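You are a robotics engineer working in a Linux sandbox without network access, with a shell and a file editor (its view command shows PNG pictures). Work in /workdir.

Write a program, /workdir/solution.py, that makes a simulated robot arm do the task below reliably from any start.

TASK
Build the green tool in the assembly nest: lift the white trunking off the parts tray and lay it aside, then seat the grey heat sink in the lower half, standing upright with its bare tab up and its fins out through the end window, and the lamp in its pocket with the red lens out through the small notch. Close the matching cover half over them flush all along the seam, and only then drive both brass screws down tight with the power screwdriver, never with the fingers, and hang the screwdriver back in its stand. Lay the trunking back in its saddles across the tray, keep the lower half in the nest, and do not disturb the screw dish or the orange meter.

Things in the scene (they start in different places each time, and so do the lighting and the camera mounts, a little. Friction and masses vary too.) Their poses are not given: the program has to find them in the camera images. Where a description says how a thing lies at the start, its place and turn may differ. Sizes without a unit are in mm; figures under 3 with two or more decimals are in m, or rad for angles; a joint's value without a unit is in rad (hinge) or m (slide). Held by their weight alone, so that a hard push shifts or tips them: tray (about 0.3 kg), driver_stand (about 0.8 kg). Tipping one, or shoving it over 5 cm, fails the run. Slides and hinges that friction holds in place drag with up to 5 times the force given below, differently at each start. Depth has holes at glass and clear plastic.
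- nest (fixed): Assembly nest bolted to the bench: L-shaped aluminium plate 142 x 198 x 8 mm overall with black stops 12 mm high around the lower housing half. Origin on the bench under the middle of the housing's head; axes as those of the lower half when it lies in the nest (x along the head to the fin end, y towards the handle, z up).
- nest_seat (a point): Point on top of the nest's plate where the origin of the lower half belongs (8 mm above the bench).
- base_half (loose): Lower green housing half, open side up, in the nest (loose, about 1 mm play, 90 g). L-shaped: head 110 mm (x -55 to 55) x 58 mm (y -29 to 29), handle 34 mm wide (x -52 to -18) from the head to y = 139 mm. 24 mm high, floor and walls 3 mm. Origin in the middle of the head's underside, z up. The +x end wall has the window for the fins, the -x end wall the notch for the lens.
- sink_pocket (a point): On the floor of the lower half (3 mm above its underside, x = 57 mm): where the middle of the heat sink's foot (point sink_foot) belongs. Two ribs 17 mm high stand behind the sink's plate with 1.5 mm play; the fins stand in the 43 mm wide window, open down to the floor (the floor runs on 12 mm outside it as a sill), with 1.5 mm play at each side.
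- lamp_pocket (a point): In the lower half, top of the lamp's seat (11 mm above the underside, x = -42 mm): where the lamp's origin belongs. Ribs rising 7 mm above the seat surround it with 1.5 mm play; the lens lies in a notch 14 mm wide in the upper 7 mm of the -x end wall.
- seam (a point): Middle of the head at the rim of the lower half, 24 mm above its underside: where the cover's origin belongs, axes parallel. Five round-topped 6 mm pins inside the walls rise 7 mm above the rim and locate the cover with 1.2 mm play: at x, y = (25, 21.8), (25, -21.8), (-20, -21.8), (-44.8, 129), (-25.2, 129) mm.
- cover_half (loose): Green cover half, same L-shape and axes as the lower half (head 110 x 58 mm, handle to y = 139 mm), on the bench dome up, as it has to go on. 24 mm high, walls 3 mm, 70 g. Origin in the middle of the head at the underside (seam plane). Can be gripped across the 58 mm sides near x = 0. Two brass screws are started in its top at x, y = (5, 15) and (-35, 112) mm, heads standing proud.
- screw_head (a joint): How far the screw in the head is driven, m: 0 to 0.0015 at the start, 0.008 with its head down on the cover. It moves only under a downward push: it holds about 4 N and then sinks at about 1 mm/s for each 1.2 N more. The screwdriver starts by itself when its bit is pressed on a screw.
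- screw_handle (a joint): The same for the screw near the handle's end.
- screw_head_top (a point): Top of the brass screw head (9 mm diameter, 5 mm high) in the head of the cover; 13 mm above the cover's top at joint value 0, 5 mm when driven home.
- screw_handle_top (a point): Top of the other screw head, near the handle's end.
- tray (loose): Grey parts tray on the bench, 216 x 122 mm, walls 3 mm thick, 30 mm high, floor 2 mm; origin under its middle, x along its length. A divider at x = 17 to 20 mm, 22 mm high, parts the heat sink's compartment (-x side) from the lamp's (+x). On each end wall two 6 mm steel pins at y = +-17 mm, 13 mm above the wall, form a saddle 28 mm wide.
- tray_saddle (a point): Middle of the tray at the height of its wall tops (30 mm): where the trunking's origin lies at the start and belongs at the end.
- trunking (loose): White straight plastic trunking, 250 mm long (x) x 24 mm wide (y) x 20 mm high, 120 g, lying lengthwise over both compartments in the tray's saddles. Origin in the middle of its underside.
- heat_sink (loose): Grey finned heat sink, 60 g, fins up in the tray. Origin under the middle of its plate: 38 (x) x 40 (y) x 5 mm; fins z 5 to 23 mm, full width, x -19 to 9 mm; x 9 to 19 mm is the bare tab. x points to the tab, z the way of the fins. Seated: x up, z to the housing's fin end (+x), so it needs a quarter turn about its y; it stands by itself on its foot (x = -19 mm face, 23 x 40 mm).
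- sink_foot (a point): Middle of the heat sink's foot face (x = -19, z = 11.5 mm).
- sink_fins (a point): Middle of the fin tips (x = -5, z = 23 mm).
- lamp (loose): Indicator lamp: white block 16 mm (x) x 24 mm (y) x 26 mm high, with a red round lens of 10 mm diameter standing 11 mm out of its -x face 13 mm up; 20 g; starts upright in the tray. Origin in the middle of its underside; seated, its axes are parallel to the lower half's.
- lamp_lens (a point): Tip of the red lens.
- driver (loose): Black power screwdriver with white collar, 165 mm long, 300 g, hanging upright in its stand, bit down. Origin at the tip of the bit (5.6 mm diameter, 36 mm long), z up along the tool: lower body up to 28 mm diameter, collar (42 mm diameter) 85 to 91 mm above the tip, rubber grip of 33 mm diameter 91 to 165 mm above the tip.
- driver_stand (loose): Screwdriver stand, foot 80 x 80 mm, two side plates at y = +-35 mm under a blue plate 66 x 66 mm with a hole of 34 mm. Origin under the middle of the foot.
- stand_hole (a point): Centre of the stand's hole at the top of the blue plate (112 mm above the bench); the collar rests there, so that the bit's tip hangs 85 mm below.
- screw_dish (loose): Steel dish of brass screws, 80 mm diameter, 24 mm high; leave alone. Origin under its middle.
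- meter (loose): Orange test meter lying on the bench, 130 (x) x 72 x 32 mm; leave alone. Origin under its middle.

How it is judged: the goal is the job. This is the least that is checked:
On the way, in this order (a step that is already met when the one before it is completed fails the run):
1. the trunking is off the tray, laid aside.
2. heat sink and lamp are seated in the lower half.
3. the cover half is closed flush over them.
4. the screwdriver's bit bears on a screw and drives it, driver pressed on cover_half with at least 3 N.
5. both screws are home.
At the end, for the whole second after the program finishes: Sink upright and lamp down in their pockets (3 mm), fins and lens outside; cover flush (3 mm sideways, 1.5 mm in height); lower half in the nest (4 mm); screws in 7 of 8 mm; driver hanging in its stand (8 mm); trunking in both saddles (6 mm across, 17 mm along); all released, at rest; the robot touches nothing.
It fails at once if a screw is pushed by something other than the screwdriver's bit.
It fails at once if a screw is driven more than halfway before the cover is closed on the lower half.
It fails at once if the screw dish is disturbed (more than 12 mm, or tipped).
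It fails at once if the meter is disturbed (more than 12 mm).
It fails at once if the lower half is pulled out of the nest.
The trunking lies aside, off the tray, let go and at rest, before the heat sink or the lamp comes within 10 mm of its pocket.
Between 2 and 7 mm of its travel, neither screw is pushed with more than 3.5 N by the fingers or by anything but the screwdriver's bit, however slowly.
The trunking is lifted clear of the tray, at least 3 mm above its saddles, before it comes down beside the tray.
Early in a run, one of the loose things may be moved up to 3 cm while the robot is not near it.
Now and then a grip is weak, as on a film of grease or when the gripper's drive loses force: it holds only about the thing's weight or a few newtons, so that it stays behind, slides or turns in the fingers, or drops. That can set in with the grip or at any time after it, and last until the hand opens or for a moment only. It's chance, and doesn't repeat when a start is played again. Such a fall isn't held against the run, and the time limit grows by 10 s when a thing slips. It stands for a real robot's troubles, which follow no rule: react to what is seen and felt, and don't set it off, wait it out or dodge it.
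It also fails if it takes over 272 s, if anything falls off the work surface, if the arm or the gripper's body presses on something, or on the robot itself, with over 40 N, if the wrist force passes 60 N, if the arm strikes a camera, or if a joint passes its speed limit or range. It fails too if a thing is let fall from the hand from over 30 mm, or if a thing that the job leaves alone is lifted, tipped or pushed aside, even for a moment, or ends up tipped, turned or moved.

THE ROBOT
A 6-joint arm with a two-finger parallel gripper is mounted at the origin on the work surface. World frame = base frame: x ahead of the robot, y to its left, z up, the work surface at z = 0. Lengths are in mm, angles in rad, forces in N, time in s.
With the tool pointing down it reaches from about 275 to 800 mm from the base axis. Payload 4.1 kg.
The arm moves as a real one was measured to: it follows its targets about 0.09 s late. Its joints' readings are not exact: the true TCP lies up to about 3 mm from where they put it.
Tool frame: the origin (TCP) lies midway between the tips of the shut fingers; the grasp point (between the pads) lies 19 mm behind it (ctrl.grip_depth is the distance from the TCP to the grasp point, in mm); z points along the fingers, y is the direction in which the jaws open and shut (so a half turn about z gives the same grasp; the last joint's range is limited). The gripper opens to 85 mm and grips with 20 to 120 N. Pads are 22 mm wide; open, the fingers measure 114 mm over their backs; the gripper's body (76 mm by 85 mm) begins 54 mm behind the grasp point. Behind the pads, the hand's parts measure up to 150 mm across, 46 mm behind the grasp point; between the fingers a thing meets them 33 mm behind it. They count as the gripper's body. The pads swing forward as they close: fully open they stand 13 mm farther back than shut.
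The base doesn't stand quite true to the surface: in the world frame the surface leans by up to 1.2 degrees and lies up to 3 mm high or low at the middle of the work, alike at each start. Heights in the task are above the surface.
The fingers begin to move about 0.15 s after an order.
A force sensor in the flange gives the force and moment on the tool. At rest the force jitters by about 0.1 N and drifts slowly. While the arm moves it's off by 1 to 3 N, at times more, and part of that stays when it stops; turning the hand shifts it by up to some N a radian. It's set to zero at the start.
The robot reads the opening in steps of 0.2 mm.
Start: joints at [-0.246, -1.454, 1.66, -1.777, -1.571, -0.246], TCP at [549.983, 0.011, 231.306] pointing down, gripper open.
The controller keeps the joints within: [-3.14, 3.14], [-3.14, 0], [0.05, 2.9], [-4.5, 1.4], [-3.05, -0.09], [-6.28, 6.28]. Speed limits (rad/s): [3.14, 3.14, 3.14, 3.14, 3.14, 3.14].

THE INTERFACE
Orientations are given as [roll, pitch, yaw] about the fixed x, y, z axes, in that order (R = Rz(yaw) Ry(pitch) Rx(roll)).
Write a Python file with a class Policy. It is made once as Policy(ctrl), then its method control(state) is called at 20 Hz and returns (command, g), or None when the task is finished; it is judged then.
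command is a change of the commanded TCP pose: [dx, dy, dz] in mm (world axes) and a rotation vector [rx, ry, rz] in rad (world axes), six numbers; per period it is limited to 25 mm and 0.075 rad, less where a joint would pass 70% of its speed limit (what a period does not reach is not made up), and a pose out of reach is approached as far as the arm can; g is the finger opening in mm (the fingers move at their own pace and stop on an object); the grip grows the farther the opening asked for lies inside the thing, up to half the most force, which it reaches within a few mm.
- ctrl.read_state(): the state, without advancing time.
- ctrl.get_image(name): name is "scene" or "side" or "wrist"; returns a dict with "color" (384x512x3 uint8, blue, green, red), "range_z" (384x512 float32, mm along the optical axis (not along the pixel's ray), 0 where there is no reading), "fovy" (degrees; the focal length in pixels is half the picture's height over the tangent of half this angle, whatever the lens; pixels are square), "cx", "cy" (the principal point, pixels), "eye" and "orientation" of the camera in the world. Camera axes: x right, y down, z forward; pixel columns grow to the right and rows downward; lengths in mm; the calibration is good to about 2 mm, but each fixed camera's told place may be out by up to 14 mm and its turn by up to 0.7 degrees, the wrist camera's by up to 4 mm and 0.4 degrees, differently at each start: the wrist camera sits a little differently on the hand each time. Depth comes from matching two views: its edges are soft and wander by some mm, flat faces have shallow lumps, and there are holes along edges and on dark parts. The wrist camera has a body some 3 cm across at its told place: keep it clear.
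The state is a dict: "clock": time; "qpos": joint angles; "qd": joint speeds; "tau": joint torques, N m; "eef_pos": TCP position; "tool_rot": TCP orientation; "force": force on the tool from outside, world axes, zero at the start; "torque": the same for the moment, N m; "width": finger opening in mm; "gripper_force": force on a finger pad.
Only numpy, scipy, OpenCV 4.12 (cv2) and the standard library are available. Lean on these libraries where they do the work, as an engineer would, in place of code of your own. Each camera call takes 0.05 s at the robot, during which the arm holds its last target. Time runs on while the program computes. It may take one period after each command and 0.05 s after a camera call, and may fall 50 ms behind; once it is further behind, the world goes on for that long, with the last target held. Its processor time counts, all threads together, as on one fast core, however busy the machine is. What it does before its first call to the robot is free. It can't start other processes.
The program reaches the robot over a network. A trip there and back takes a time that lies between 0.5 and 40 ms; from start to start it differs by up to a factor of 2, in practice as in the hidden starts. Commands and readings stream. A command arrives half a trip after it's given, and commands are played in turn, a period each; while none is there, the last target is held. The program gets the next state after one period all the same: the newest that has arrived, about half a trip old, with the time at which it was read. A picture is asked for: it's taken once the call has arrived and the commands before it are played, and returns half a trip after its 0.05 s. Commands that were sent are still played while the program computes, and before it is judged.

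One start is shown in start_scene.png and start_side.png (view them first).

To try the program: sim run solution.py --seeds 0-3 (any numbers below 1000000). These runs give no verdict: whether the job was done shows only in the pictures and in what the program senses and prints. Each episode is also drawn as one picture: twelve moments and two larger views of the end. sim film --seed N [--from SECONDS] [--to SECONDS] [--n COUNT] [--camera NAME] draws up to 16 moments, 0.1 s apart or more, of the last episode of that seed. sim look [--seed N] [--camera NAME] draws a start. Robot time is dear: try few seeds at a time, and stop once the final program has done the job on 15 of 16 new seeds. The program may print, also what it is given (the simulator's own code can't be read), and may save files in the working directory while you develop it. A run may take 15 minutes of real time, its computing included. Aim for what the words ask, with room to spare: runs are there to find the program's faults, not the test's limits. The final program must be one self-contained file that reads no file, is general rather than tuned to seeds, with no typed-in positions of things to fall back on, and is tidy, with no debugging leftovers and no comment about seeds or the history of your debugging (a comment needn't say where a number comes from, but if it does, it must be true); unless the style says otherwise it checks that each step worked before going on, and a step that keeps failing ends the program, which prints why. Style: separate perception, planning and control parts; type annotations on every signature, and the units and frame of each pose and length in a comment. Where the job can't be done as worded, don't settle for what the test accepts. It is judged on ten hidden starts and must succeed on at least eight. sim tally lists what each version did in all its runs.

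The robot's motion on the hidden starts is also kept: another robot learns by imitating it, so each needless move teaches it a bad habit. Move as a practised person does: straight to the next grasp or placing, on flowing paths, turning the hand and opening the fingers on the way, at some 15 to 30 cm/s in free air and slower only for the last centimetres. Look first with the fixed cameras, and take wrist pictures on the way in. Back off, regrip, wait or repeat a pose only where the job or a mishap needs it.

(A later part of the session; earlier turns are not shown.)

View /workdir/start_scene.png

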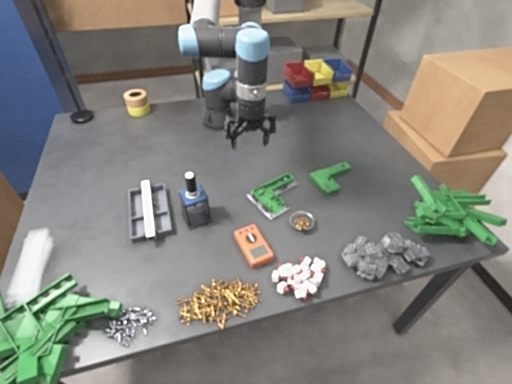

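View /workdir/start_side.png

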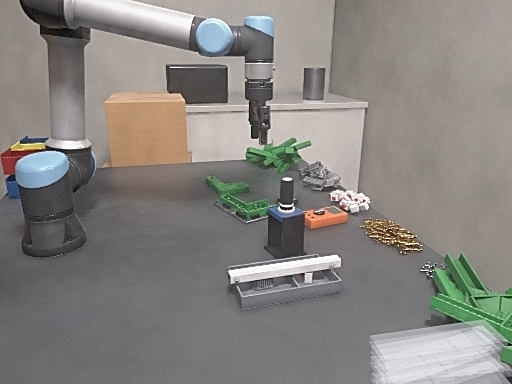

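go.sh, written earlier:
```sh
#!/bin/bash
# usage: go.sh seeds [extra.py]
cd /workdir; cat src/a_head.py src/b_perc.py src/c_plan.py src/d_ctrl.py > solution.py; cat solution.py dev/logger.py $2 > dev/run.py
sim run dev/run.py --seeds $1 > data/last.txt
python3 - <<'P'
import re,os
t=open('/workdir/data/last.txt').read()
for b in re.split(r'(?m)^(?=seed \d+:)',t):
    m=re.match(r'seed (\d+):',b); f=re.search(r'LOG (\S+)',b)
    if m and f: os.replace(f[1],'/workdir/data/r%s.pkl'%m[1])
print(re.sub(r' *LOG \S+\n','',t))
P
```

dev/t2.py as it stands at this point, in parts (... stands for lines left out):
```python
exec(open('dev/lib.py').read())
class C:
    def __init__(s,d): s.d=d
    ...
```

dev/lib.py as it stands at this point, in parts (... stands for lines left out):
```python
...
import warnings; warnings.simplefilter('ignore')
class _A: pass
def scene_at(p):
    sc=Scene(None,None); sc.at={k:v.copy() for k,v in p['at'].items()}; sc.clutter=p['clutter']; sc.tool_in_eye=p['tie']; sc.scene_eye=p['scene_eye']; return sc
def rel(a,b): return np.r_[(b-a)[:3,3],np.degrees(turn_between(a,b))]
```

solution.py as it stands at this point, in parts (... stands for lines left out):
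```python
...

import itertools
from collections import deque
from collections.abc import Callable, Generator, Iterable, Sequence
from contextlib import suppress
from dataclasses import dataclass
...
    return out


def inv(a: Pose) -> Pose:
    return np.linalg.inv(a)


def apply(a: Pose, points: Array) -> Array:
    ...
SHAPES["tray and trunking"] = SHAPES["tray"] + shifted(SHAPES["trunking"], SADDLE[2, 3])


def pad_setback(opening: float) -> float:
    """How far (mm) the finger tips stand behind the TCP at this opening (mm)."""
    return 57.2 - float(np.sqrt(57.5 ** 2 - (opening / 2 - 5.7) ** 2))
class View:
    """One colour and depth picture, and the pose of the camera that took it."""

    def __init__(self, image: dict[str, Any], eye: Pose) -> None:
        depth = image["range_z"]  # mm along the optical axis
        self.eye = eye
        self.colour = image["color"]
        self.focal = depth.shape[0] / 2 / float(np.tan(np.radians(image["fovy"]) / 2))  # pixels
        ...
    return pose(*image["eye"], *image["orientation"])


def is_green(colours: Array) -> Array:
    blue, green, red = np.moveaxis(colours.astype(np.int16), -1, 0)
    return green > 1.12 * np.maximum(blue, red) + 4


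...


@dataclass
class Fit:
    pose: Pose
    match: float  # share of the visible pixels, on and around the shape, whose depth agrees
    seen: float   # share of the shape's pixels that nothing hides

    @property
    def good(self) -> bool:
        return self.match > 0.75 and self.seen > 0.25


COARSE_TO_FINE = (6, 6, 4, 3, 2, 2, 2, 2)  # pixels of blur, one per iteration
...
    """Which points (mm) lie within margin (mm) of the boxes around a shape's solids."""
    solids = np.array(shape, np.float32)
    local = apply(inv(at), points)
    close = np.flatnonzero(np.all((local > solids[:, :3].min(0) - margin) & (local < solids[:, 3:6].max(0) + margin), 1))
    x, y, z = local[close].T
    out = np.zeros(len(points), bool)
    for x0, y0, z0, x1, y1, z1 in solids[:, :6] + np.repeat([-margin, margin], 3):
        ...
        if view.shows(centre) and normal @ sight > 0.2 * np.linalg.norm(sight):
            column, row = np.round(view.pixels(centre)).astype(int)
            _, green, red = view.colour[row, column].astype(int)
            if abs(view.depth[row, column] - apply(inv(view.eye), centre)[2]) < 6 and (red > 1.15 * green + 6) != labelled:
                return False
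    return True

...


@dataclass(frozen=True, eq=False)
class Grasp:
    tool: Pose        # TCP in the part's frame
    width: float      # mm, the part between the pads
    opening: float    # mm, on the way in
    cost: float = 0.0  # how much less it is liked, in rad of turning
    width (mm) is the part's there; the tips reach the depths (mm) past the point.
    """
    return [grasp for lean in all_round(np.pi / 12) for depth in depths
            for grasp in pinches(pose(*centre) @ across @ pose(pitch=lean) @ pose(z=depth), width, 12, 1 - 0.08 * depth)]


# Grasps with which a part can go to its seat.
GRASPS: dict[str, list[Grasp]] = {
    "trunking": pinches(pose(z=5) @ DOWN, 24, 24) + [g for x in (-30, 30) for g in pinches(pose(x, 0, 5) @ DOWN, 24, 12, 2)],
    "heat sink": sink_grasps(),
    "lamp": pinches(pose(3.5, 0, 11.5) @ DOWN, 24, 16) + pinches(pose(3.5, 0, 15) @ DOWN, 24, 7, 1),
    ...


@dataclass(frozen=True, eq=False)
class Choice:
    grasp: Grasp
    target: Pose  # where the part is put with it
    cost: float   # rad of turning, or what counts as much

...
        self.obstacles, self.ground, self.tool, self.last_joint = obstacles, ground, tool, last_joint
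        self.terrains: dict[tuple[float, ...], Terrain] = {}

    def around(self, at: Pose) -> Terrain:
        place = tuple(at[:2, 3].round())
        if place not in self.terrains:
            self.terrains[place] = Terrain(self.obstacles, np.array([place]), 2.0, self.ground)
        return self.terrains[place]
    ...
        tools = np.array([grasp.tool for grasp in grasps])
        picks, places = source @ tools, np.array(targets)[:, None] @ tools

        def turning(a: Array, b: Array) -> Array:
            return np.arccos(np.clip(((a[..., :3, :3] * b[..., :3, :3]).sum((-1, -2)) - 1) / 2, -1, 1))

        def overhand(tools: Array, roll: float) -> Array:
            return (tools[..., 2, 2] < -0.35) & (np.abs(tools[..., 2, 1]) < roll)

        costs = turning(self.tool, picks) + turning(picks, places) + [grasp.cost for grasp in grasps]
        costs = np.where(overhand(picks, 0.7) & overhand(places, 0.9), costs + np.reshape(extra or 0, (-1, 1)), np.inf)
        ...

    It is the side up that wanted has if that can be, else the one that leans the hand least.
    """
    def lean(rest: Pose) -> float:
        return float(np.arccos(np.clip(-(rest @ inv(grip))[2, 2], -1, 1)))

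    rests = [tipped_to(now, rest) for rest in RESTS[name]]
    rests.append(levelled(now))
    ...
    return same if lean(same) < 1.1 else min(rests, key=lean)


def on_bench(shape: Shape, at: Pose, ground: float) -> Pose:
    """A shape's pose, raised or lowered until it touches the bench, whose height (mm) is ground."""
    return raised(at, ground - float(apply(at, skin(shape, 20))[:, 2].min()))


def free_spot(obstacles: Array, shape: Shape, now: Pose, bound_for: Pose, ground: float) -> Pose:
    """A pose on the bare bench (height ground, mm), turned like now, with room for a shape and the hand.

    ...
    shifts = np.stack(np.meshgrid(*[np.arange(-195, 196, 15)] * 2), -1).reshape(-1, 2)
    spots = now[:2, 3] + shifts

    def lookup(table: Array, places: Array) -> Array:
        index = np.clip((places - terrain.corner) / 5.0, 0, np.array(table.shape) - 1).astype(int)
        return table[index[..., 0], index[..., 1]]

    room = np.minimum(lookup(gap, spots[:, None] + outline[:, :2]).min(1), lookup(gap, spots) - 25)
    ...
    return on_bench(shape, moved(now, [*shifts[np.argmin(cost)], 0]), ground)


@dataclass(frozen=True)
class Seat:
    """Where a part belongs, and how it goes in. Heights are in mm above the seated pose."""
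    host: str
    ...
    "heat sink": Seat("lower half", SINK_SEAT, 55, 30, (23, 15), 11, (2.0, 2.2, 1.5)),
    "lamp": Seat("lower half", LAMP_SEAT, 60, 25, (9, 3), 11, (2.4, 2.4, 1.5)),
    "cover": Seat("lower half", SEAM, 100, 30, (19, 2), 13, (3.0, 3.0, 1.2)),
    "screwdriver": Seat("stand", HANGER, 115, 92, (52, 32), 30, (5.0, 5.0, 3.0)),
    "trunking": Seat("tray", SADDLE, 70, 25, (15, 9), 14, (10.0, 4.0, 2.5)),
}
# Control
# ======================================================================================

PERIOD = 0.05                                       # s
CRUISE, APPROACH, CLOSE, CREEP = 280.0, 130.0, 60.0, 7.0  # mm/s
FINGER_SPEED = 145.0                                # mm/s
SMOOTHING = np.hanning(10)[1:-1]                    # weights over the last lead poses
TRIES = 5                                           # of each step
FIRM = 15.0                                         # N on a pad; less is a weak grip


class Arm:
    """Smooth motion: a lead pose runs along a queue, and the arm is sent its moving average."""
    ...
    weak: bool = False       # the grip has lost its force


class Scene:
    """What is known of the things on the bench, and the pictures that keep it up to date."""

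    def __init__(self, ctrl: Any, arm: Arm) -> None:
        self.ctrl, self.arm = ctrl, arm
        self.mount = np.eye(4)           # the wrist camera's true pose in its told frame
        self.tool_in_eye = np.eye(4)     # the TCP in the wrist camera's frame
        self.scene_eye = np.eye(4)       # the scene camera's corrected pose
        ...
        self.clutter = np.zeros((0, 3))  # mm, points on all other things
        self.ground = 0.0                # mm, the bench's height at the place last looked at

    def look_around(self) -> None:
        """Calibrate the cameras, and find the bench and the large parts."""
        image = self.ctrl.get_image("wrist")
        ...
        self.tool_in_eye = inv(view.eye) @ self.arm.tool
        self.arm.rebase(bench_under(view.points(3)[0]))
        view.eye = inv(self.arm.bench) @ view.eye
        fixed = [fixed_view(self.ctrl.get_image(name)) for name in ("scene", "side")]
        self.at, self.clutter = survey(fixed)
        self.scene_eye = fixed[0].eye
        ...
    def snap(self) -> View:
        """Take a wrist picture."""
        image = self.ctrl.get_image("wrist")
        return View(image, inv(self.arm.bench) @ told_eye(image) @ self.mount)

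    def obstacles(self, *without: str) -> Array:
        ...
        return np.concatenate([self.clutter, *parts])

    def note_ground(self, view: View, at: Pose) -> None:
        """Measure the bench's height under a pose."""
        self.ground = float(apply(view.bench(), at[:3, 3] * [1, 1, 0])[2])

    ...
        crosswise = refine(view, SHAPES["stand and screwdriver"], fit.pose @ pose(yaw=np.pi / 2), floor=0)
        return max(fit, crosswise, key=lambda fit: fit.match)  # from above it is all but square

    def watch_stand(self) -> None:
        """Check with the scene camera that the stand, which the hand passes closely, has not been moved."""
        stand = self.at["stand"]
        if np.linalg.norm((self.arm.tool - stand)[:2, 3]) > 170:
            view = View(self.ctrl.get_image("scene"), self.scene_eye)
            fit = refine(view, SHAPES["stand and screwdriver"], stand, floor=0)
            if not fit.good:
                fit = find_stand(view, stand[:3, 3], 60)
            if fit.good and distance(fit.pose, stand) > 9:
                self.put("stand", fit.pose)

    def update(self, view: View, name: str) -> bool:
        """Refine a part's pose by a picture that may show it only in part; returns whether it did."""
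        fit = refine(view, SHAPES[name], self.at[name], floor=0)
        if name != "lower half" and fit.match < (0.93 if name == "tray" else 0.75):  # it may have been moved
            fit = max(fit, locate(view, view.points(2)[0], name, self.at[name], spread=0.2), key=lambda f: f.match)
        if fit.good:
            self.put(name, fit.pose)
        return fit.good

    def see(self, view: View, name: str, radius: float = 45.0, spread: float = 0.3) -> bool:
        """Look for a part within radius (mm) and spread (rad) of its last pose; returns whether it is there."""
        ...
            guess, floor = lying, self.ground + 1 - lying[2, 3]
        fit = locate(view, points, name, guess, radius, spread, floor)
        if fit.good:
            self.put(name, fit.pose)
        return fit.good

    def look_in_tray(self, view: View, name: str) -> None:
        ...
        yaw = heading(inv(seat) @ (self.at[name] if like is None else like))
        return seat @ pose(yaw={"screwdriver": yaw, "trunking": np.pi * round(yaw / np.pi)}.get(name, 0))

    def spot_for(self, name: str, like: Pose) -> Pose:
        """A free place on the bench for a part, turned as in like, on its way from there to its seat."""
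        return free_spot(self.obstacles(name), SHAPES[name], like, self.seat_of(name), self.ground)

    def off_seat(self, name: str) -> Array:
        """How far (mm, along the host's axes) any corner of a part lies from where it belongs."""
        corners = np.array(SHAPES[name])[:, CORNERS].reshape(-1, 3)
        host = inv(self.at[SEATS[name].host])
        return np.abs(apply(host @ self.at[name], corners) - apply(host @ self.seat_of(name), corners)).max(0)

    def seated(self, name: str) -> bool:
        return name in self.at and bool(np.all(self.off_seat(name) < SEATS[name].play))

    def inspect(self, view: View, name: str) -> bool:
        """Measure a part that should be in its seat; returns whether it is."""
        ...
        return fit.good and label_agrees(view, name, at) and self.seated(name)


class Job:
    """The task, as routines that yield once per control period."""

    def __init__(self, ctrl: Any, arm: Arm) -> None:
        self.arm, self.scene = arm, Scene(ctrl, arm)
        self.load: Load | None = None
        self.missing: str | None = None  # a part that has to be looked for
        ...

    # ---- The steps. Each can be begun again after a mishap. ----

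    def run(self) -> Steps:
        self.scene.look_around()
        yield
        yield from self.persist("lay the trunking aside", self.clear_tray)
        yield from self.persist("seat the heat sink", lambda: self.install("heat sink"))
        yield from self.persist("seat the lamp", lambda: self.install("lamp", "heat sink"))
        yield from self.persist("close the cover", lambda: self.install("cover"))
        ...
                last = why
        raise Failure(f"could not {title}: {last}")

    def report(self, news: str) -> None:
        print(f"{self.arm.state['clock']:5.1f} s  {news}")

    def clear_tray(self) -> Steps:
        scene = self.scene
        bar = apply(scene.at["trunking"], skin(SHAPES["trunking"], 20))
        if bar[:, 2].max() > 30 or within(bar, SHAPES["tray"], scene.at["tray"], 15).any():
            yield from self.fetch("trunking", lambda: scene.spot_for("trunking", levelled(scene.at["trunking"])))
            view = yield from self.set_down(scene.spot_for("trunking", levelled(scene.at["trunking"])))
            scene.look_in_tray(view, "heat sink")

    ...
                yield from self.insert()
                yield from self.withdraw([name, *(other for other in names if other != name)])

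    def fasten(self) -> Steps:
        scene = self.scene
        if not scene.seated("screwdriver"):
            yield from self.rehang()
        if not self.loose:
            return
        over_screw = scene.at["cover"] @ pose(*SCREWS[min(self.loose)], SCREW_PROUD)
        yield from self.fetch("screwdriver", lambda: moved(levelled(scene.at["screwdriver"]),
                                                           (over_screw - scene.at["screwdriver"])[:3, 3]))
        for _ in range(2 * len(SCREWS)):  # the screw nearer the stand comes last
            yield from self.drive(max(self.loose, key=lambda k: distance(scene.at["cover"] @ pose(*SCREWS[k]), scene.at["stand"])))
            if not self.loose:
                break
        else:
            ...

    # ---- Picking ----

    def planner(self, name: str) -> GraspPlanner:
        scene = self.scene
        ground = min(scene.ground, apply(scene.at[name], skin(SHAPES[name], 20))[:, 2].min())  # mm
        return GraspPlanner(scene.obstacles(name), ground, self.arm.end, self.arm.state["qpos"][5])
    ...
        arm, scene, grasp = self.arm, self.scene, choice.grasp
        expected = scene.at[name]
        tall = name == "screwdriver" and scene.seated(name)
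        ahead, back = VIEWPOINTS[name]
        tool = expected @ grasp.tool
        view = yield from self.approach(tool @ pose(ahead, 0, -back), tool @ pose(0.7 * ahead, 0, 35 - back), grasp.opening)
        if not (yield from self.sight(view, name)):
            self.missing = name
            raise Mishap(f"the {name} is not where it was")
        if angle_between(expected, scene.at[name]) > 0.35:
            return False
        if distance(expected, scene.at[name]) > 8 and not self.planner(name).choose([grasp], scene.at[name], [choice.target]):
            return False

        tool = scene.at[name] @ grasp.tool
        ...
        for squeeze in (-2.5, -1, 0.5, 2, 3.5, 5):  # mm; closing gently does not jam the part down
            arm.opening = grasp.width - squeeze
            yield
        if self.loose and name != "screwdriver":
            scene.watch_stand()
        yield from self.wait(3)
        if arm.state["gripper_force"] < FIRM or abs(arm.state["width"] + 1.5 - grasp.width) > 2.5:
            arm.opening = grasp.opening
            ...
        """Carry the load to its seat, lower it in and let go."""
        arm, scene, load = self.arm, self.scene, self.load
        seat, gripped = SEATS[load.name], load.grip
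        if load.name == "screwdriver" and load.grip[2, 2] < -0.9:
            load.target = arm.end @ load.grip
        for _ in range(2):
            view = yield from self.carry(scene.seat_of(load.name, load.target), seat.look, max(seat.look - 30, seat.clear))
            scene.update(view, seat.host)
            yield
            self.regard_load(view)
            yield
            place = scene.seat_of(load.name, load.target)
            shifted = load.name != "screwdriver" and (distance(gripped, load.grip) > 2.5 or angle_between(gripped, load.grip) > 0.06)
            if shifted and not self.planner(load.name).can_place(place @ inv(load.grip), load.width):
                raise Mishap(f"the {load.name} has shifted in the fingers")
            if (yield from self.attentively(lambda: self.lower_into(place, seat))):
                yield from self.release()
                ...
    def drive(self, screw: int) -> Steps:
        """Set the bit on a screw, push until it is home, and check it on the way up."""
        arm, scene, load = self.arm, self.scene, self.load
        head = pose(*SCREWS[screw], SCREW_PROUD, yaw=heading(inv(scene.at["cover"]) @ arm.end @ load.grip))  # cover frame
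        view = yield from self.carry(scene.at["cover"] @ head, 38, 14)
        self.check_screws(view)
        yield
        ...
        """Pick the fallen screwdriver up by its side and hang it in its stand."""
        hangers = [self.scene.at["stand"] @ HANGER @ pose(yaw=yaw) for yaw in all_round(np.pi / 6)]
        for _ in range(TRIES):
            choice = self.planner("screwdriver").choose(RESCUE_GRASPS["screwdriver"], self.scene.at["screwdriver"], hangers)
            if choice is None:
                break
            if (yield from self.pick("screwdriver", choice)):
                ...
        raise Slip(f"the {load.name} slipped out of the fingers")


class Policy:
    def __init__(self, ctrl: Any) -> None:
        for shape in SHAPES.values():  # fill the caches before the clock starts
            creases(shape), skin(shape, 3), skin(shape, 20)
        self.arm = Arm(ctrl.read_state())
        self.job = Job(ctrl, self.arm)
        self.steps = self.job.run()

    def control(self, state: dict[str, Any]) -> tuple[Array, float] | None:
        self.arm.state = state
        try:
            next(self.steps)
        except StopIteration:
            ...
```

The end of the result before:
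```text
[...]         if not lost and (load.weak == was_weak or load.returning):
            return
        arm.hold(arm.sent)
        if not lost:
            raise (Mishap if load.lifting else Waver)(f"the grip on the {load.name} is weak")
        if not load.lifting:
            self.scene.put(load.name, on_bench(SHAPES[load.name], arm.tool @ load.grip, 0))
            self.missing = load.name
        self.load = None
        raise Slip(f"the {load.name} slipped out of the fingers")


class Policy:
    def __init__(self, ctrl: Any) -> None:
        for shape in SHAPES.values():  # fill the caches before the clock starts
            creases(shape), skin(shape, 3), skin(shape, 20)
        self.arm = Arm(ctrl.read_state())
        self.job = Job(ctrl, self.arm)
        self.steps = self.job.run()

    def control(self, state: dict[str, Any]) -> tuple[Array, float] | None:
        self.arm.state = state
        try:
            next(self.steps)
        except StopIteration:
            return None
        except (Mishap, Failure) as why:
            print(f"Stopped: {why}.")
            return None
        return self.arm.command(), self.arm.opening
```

```bash
cd /workdir && cp -r src src_bak && cat > /tmp/e15.py <<'E'
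exec(open('dev/ed.py').read())
a,b,c,d=(F(n) for n in('a_head.py','b_perc.py','c_plan.py','d_ctrl.py'))
def cut(f,x,y=None):
    i=f.t.index(x); j=f.t.index(y,i) if y else len(f.t); s=f.t[i:j]; f.t=f.t[:i]+f.t[j:]; f.w(); return s
seats=cut(c,'@dataclass(frozen=True)\nclass Seat'); onb=cut(c,'def on_bench(','def free_spot(')
c.t=c.t.rstrip('\n')+'\n\n'; c.w()
a.r('def pad_setback(',seats.rstrip('\n')+'\n\n\n'+onb+'def pad_setback(')
a.r("Generator, Iterable, Sequence","Generator, Sequence")
scene=cut(d,'class Scene:','class Job:')
b.t=b.t.rstrip('\n')+'\n\n\n'+scene.rstrip('\n')+'\n\n'; b.w()

# ---- Scene, now without the arm ----
b.r('''    def __init__(self, ctrl: Any, arm: Arm) -> None:
        self.ctrl, self.arm = ctrl, arm
''','''    def __init__(self, ctrl: Any) -> None:
        self.ctrl = ctrl
        self.bench = np.eye(4)           # the bench frame in the world frame
''')
b.between('    def look_around(','        fixed = [fixed_view','''    def look_around(self, tool: Pose, opening: float) -> None:
        """Calibrate the cameras, and find the bench and the large parts.

        The arm is at rest, with the TCP at tool (world frame) and the fingers at opening (mm).
        """
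        image = self.ctrl.get_image("wrist")
        self.mount = mount_correction(image, tool, opening)
        view = View(image, told_eye(image) @ self.mount)
        self.tool_in_eye = inv(view.eye) @ tool
        self.bench = bench_under(view.points(3)[0])
        view.eye = inv(self.bench) @ view.eye
''')
b.r("inv(self.arm.bench) @ told_eye(image)","inv(self.bench) @ told_eye(image)")
b.between('    def watch_stand(','    def update(','''    def watch_stand(self) -> None:
        """Check with the scene camera that the stand, which the hand passes closely, has not been moved."""
        stand = self.at["stand"]
        view = View(self.ctrl.get_image("scene"), self.scene_eye)
        fit = refine(view, SHAPES["stand and screwdriver"], stand, floor=0)
        if not fit.good:
            fit = find_stand(view, stand[:3, 3], 60)
        if fit.good and distance(fit.pose, stand) > 9:
            self.put("stand", fit.pose)

''')
cut(b,'    def spot_for(','    def off_seat(')
b.r('''    def update(self, view: View, name: str) -> bool:
        """Refine a part's pose by a picture that may show it only in part; returns whether it did."""''','''    def update(self, view: View, name: str) -> None:
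        """Refine a part's pose by a picture that may show it only in part."""''')
b.r('''            self.put(name, fit.pose)
        return fit.good

    def see(''','''            self.put(name, fit.pose)

    def see(''')
b.r('''    def seated(self, name: str) -> bool:
''','''    def seated(self, name: str) -> bool:
        """Whether a part was last seen or put in its seat."""
''')
b.r('''        """Measure the bench's height under a pose."""''','''        """Measure the bench's height (mm) under a pose."""''')
b.r('''    close = np.flatnonzero(np.all((local > solids[:, :3].min(0) - margin) & (local < solids[:, 3:6].max(0) + margin), 1))
''','''    low, high = solids[:, :3].min(0) - margin, solids[:, 3:6].max(0) + margin
    close = np.flatnonzero(np.all((local > low) & (local < high), 1))
''')
b.r('''            if abs(view.depth[row, column] - apply(inv(view.eye), centre)[2]) < 6 and (red > 1.15 * green + 6) != labelled:
''','''            shown = abs(view.depth[row, column] - apply(inv(view.eye), centre)[2]) < 6
            if shown and (red > 1.15 * green + 6) != labelled:
''')
b.r('''def is_green(colours: Array) -> Array:
''','''def is_green(colours: Array) -> Array:
    """Which colours (blue, green, red) are the housing's."""
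''')
b.r('''class Fit:
    pose: Pose
''','''class Fit:
    """A shape laid over a picture."""
    pose: Pose    # the shape in the frame that the view's camera pose is in
''')
b.r('''    def good(self) -> bool:
''','''    def good(self) -> bool:
        """Whether the picture bears the pose out."""
''')
b.r('''    def __init__(self, image: dict[str, Any], eye: Pose) -> None:
''','''    def __init__(self, image: dict[str, Any], eye: Pose) -> None:
        """eye is the camera's pose; the view's points come out in the frame that it is given in."""
''')
a.r('''def inv(a: Pose) -> Pose:
''','''def inv(a: Pose) -> Pose:
    """The pose of a's parent frame in a."""
''')

# ---- planning ----
c.r('''class Grasp:
''','''class Grasp:
    """A way to hold a part."""
''')
c.r('''class Choice:
''','''class Choice:
    """A planned move of a part."""
''')
c.r('''            for grasp in pinches(pose(*centre) @ across @ pose(pitch=lean) @ pose(z=depth), width, 12, 1 - 0.08 * depth)]''',
'''            for grasp in pinches(pose(*centre) @ across @ pose(pitch=lean) @ pose(z=depth), width,
                                 play=12, cost=1 - 0.08 * depth)]''')
c.r('''    "trunking": pinches(pose(z=5) @ DOWN, 24, 24) + [g for x in (-30, 30) for g in pinches(pose(x, 0, 5) @ DOWN, 24, 12, 2)],''',
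'''    "trunking": (pinches(pose(z=5) @ DOWN, 24, 24)
                 + [g for x in (-30, 30) for g in pinches(pose(x, 0, 5) @ DOWN, 24, 12, 2)]),''')
c.r("# Grasps with which a part can go to its seat.","# Grasps with which a part can go to its seat (mm, each in its part's frame).")
c.r('''    def around(self, at: Pose) -> Terrain:
''','''    def around(self, at: Pose) -> Terrain:
        """The fine height map around a pose."""
''')
c.r('''        def turning(a: Array, b: Array) -> Array:
''','''        def turning(a: Array, b: Array) -> Array:
            """Angles (rad) between TCP poses."""
''')
c.r('''        def overhand(tools: Array, roll: float) -> Array:
''','''        def overhand(tools: Array, roll: float) -> Array:
            """Which TCP poses point downwards, with the sine of the jaws' slope under roll."""
''')
c.r('''        def lookup(''','''        def lookup(''') if False else None
c.r('''    def lookup(table: Array, places: Array) -> Array:
''','''    def lookup(table: Array, places: Array) -> Array:
        """A map's values at places (x, y in mm)."""
''')
c.r('''    def lean(rest: Pose) -> float:
''','''    def lean(rest: Pose) -> float:
        """The hand's angle (rad) from the vertical when the part has this pose."""
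''')

# ---- control ----
d.r('''PERIOD = 0.05                                       # s
CRUISE, APPROACH, CLOSE, CREEP = 280.0, 130.0, 60.0, 7.0  # mm/s
FINGER_SPEED = 145.0                                # mm/s
SMOOTHING = np.hanning(10)[1:-1]                    # weights over the last lead poses
TRIES = 5                                           # of each step
FIRM = 15.0                                         # N on a pad; less is a weak grip
''','''PERIOD = 0.05                     # s
CRUISE, APPROACH = 280.0, 130.0   # mm/s, in free air and on the way in
CLOSE, CREEP = 60.0, 7.0          # mm/s, over the last centimetres and into a touch
FINGER_SPEED = 145.0              # mm/s
SMOOTHING = np.hanning(10)[1:-1]  # weights over the last lead poses
TRIES = 6                         # of each step
FIRM = 15.0                       # N on a pad; less is a weak grip
''')
d.r("self.arm, self.scene = arm, Scene(ctrl, arm)","self.arm, self.scene = arm, Scene(ctrl)")
d.r('''    def run(self) -> Steps:
        self.scene.look_around()
''','''    def run(self) -> Steps:
        """The whole job."""
        self.scene.look_around(self.arm.tool, self.arm.state["width"])
        self.arm.rebase(self.scene.bench)
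''')
d.r('''    def report(self, news: str) -> None:
''','''    def report(self, news: str) -> None:
        """Print a line of progress."""
''')
d.r('''    def clear_tray(self) -> Steps:
''','''    def clear_tray(self) -> Steps:
        """Lay the trunking on the bench beside the tray, unless it is there."""
''')
d.t=d.t.replace("scene.spot_for(","self.spot_for("); d.w()
d.r('''    def fasten(self) -> Steps:
''','''    def fasten(self) -> Steps:
        """Drive the screws that are not home, and hang the screwdriver back."""
''')
d.between('''        over_screw = scene.at["cover"]''','''            if not self.loose:
                break''','''        heads = [scene.at["cover"] @ pose(x, y, SCREW_PROUD) for x, y in SCREWS]
        yield from self.fetch("screwdriver", lambda: moved(
            levelled(scene.at["screwdriver"]), (heads[min(self.loose)] - scene.at["screwdriver"])[:3, 3]))
        for _ in range(2 * len(SCREWS)):  # the screw nearer the stand comes last
            yield from self.drive(max(self.loose, key=lambda screw: distance(heads[screw], scene.at["stand"])))
''')
d.r('''    def planner(self, name: str) -> GraspPlanner:
''','''    def spot_for(self, name: str, like: Pose) -> Pose:
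        """A free place on the bench for a part, turned as in like, on its way from there to its seat."""
        scene = self.scene
        return free_spot(scene.obstacles(name), SHAPES[name], like, scene.seat_of(name), scene.ground)

    def planner(self, name: str) -> GraspPlanner:
        """A planner for moving a part among the others as they now lie."""
''')
d.r('''        ahead, back = VIEWPOINTS[name]
        tool = expected @ grasp.tool
        view = yield from self.approach(tool @ pose(ahead, 0, -back), tool @ pose(0.7 * ahead, 0, 35 - back), grasp.opening)
''','''        ahead, back = VIEWPOINTS[name]  # mm, tool frame
        look = expected @ grasp.tool @ pose(ahead, 0, -back)
        view = yield from self.approach(look, look @ pose(-0.3 * ahead, 0, 35), grasp.opening)
''')
d.r('''        if distance(expected, scene.at[name]) > 8 and not self.planner(name).choose([grasp], scene.at[name], [choice.target]):
''','''        displaced = distance(expected, scene.at[name]) > 8
        if displaced and not self.planner(name).choose([grasp], scene.at[name], [choice.target]):
''')
d.r('''        if self.loose and name != "screwdriver":
            scene.watch_stand()
''','''        if self.loose and np.linalg.norm((tool - scene.at["stand"])[:2, 3]) > 170:  # the hand does not hide it
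            scene.watch_stand()
''')
d.r('''        if self.loose and np.linalg''','''        if self.loose and name != "screwdriver" and np.linalg''')
d.r('''np.linalg.norm((tool - scene.at["stand"])[:2, 3]) > 170:  # the hand does not hide it
            scene.watch_stand()''','''np.linalg.norm((tool - scene.at["stand"])[:2, 3]) > 170:
            scene.watch_stand()  # while the fingers settle, and the hand does not hide it''')
d.r('''            view = yield from self.carry(scene.seat_of(load.name, load.target), seat.look, max(seat.look - 30, seat.clear))
''','''            place = scene.seat_of(load.name, load.target)
            view = yield from self.carry(place, seat.look, max(seat.look - 30, seat.clear))
''')
d.r('''            shifted = load.name != "screwdriver" and (distance(gripped, load.grip) > 2.5 or angle_between(gripped, load.grip) > 0.06)
            if shifted and not self.planner(load.name).can_place(place @ inv(load.grip), load.width):
''','''            slid = distance(gripped, load.grip) > 2.5 or angle_between(gripped, load.grip) > 0.06
            if (slid and load.name != "screwdriver"
                    and not self.planner(load.name).can_place(place @ inv(load.grip), load.width)):
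''')
d.r('''        if load.name == "screwdriver" and load.grip[2, 2] < -0.9:
''','''        if load.name == "screwdriver" and load.grip[2, 2] < -0.9:  # held from above, it needs no turning
''')
d.r('''        head = pose(*SCREWS[screw], SCREW_PROUD, yaw=heading(inv(scene.at["cover"]) @ arm.end @ load.grip))  # cover frame
''','''        yaw = heading(inv(scene.at["cover"]) @ arm.end @ load.grip)
        head = pose(*SCREWS[screw], SCREW_PROUD, yaw=yaw)  # the screwdriver on it, in the cover's frame
''')
d.r('''            choice = self.planner("screwdriver").choose(RESCUE_GRASPS["screwdriver"], self.scene.at["screwdriver"], hangers)
''','''            lying = self.scene.at["screwdriver"]
            choice = self.planner("screwdriver").choose(RESCUE_GRASPS["screwdriver"], lying, hangers)
''')
d.r('''class Policy:
    def __init__''','''class Policy:
    """The interface to the robot: one period of the job at each call."""

    def __init__''')
d.r('''-> tuple[Array, float] | None:
''','''-> tuple[Array, float] | None:
        """The change of the TCP's pose (mm and rad, world axes) and the opening (mm); None at the end."""
''')
a.r('''"screwdriver": Seat("stand", HANGER, 115, 92, (52, 32), 30, (5.0, 5.0, 3.0))''','''"screwdriver": Seat("stand", HANGER, 115, 92, (52, 32), 30, (5.5, 5.5, 3.0))''')
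t=open('dev/lib.py').read().replace("Scene(None,None)","Scene(None)"); open('dev/lib.py','w').write(t)
E
python3 /tmp/e15.py && cat src/a_head.py src/b_perc.py src/c_plan.py src/d_ctrl.py > solution.py; awk 'length>120{print FILENAME": "FNR": "length}' src/*.py; python3 -m pyflakes solution.py
python3 - <<'E'
import ast
t=ast.parse(open('/workdir/solution.py').read())
for n in ast.walk(t):
    if isinstance(n,ast.FunctionDef):
        a=n.args; miss=[x.arg for x in a.args+a.kwonlyargs+[y for y in(a.vararg,a.kwarg) if y] if x.annotation is None and x.arg!='self']
        if miss or n.returns is None: print('annot',n.name,miss)
    if isinstance(n,(ast.FunctionDef,ast.ClassDef)) and not ast.get_docstring(n): print('nodoc',n.name,n.lineno)
src=open('/workdir/solution.py').read(); import re
for n in ast.walk(t):
    if isinstance(n,(ast.FunctionDef,ast.ClassDef)) and len(re.findall(r'\b'+n.name+r'\b',src))<2: print('unused',n.name)
E
grep -n "^# ====" -B3 solution.py | cut -c1-70 | head -50; echo 1 > dev/verbose; dev/go.sh 19-22 | grep -v "upd\|hold \|touch\|see "
```

```text
solution.py:1910:14: local variable 'scene' is assigned to but never used
nodoc __init__ 861
nodoc __init__ 1407
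nodoc __init__ 1500
nodoc __init__ 2066
unused Policy
43-    """A step keeps failing, which ends the program; the message sa
44-
45-
46:# =================================================================
47-# Geometry and part models
48:# =================================================================
--
285-            post(0, 0, 90, -280, -175), box(38, 87, -40, -4, -160,
286-
287-
288:# ================================================================
289-# Perception
290:# ================================================================
--
1053-        return fit.good and label_agrees(view, name, at) and self
1054-
1055-
1056:# ===============================================================
1057-# Planning
1058:# ===============================================================
--
1388-    return on_bench(shape, moved(now, [*shifts[np.argmin(cost)], 
1389-
1390-
1391:# ===============================================================
1392-# Control
1393:# ===============================================================
seed 19: ran (57.89 s, 0.3 s of it while the program computed)
  peaks (forces smoothed over 0.04 s; joint_speed as a share of its limit): {'wrist_N': 26.34, 'joint_speed': 0.4}
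  printed:
      6.5 s  done: lay the trunking aside
          INSPECT heat sink True [-0.21 -0.37 -0.24  0.   -0.    0.64] [0.44 0.37 0.24] 0.92/0.97
     15.3 s  done: seat the heat sink
          INSPECT lamp True [-0.6  -0.46  0.52  0.    0.    2.32] [1.09 1.21 0.52] 0.94/1.00
     22.9 s  done: seat the lamp
          INSPECT cover True [-0.56 -0.08  0.2   0.07  0.03 -0.1 ] [0.61 0.2  0.41] 0.97/1.00
     31.7 s  done: close the cover
          INSPECT screwdriver True [-0.3   0.2   0.59  0.    0.   -0.  ] [0.3  0.2  0.59] 0.95/1.00
          screw 1 -0.05
          screw 0 0.48
          screw 1 -0.01
          INSPECT screwdriver True [-0.1  -0.34  0.66  0.    0.   -0.  ] [0.1  0.34 0.66] 0.95/1.00
     47.5 s  done: drive the screws and hang the screwdriver
          INSPECT trunking True [ 0.58 -0.17  0.08  0.    0.   -0.18] [0.62 0.56 0.08] 0.94/0.78
     56.2 s  done: lay the trunking back
seed 20: ran (60.49 s, 0.28 s of it while the program computed)
  peaks (forces smoothed over 0.04 s; joint_speed as a share of its limit): {'wrist_N': 26.2, 'joint_speed': 0.43}
  printed:
      6.7 s  done: lay the trunking aside
          INSPECT heat sink True [-0.93  0.41  0.05  0.   -0.    0.09] [0.96 0.45 0.05] 0.92/1.00
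     15.2 s  done: seat the heat sink
          INSPECT lamp True [-0.45 -0.08  0.12  0.    0.    0.23] [0.5  0.15 0.12] 0.95/1.00
          INSPECT heat sink True [-0.97  0.55 -0.05  0.   -0.   -0.29] [1.07 0.55 0.05] 0.96/1.00
     22.8 s  done: seat the lamp
          t=27.35 grip force 24.8 width 57.5 cover
          t=32.85 grip force 23.9 width 57.6 None
          INSPECT cover True [ 0.21 -0.29  0.04 -0.01 -0.04 -0.21] [0.71 0.49 0.08] 0.97/0.99
     33.8 s  done: close the cover
          INSPECT screwdriver True [-1.32  0.46  0.71  0.    0.   -0.  ] [1.32 0.46 0.71] 0.96/1.00
          screw 0 0.02
          screw 0 -0.28
          screw 1 0.25
          INSPECT screwdriver True [-1.03 -0.19  0.76  0.    0.    0.  ] [1.03 0.19 0.76] 0.95/1.00
     50.0 s  done: drive the screws and hang the screwdriver
          INSPECT trunking True [-0.29 -0.1  -0.25  0.    0.   -0.05] [0.3  0.22 0.25] 0.96/0.73
     58.8 s  done: lay the trunking back
seed 21: ran (58.43 s, 0.31 s of it while the program computed)
  peaks (forces smoothed over 0.04 s; joint_speed as a share of its limit): {'wrist_N': 26.83, 'joint_speed': 0.44}
  printed:
      6.4 s  done: lay the trunking aside
          INSPECT heat sink True [-0.7  -0.12  0.01  0.   -0.    0.54] [0.89 0.12 0.01] 0.92/1.00
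     14.8 s  done: seat the heat sink
          INSPECT lamp True [0.34 0.07 0.21 0.   0.   0.47] [0.44 0.14 0.21] 0.95/1.00
          INSPECT heat sink True [-0.62  0.16 -0.18  0.   -0.    0.42] [0.76 0.32 0.18] 0.95/1.00
     21.6 s  done: seat the lamp
          INSPECT cover True [ 0.01 -0.16  0.06 -0.06 -0.06 -0.01] [0.04 0.17 0.15] 0.96/0.96
     33.0 s  done: close the cover
          INSPECT screwdriver True [ 0.9  -0.26  0.7   0.    0.   -0.  ] [0.9  0.26 0.7 ] 0.94/1.00
          screw 0 0.14
          screw 0 0.22
          screw 1 0.2
          INSPECT screwdriver True [ 0.61 -0.24  0.81  0.    0.   -0.  ] [0.61 0.24 0.81] 0.96/1.00
     48.7 s  done: drive the screws and hang the screwdriver
          INSPECT trunking True [-0.99  0.14 -0.    0.    0.   -0.08] [1.   0.32 0.  ] 0.95/0.74
     56.7 s  done: lay the trunking back
seed 22: ran (59.1 s, 0.22 s of it while the program computed)
  peaks (forces smoothed over 0.04 s; joint_speed as a share of its limit): {'wrist_N': 28.77, 'joint_speed': 0.46}
  printed:
      6.8 s  done: lay the trunking aside
          INSPECT heat sink True [-0.22 -0.3   0.03  0.   -0.    1.05] [0.6  0.3  0.03] 0.92/1.00
     15.8 s  done: seat the heat sink
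          INSPECT lamp True [0.38 0.24 0.26 0.   0.   1.47] [0.69 0.45 0.26] 0.91/1.00
          INSPECT heat sink True [-0.17 -0.1  -0.08 -0.   -0.    0.89] [0.48 0.26 0.08] 0.92/1.00
     23.9 s  done: seat the lamp
          t=29.78 grip force 23.5 width 57.6 cover
          t=32.73 grip force 23.1 width 57.6 None
          INSPECT cover True [ 0.46 -0.07  0.2  -0.02 -0.03  0.1 ] [0.51 0.16 0.24] 0.97/0.88
     33.7 s  done: close the cover
          INSPECT screwdriver True [1.13 0.63 0.98 0.   0.   0.  ] [1.13 0.63 0.98] 0.95/1.00
          screw 0 0.34
          screw 0 0.14
          screw 1 0.06
          INSPECT screwdriver True [ 0.52 -0.01  0.95  0.    0.   -0.  ] [0.52 0.01 0.95] 0.96/1.00
     50.1 s  done: drive the screws and hang the screwdriver
          INSPECT trunking True [-0.49  0.26  0.03  0.    0.   -0.23] [0.54 0.77 0.03] 0.95/0.73
     57.4 s  done: lay the trunking back
seed 19 drawn, picture: /workdir/pics/film_63_19.png
seed 20 drawn, picture: /workdir/pics/film_63_20.png
seed 21 drawn, picture: /workdir/pics/film_63_21.png
seed 22 drawn, picture: /workdir/pics/film_63_22.png
4 run
```

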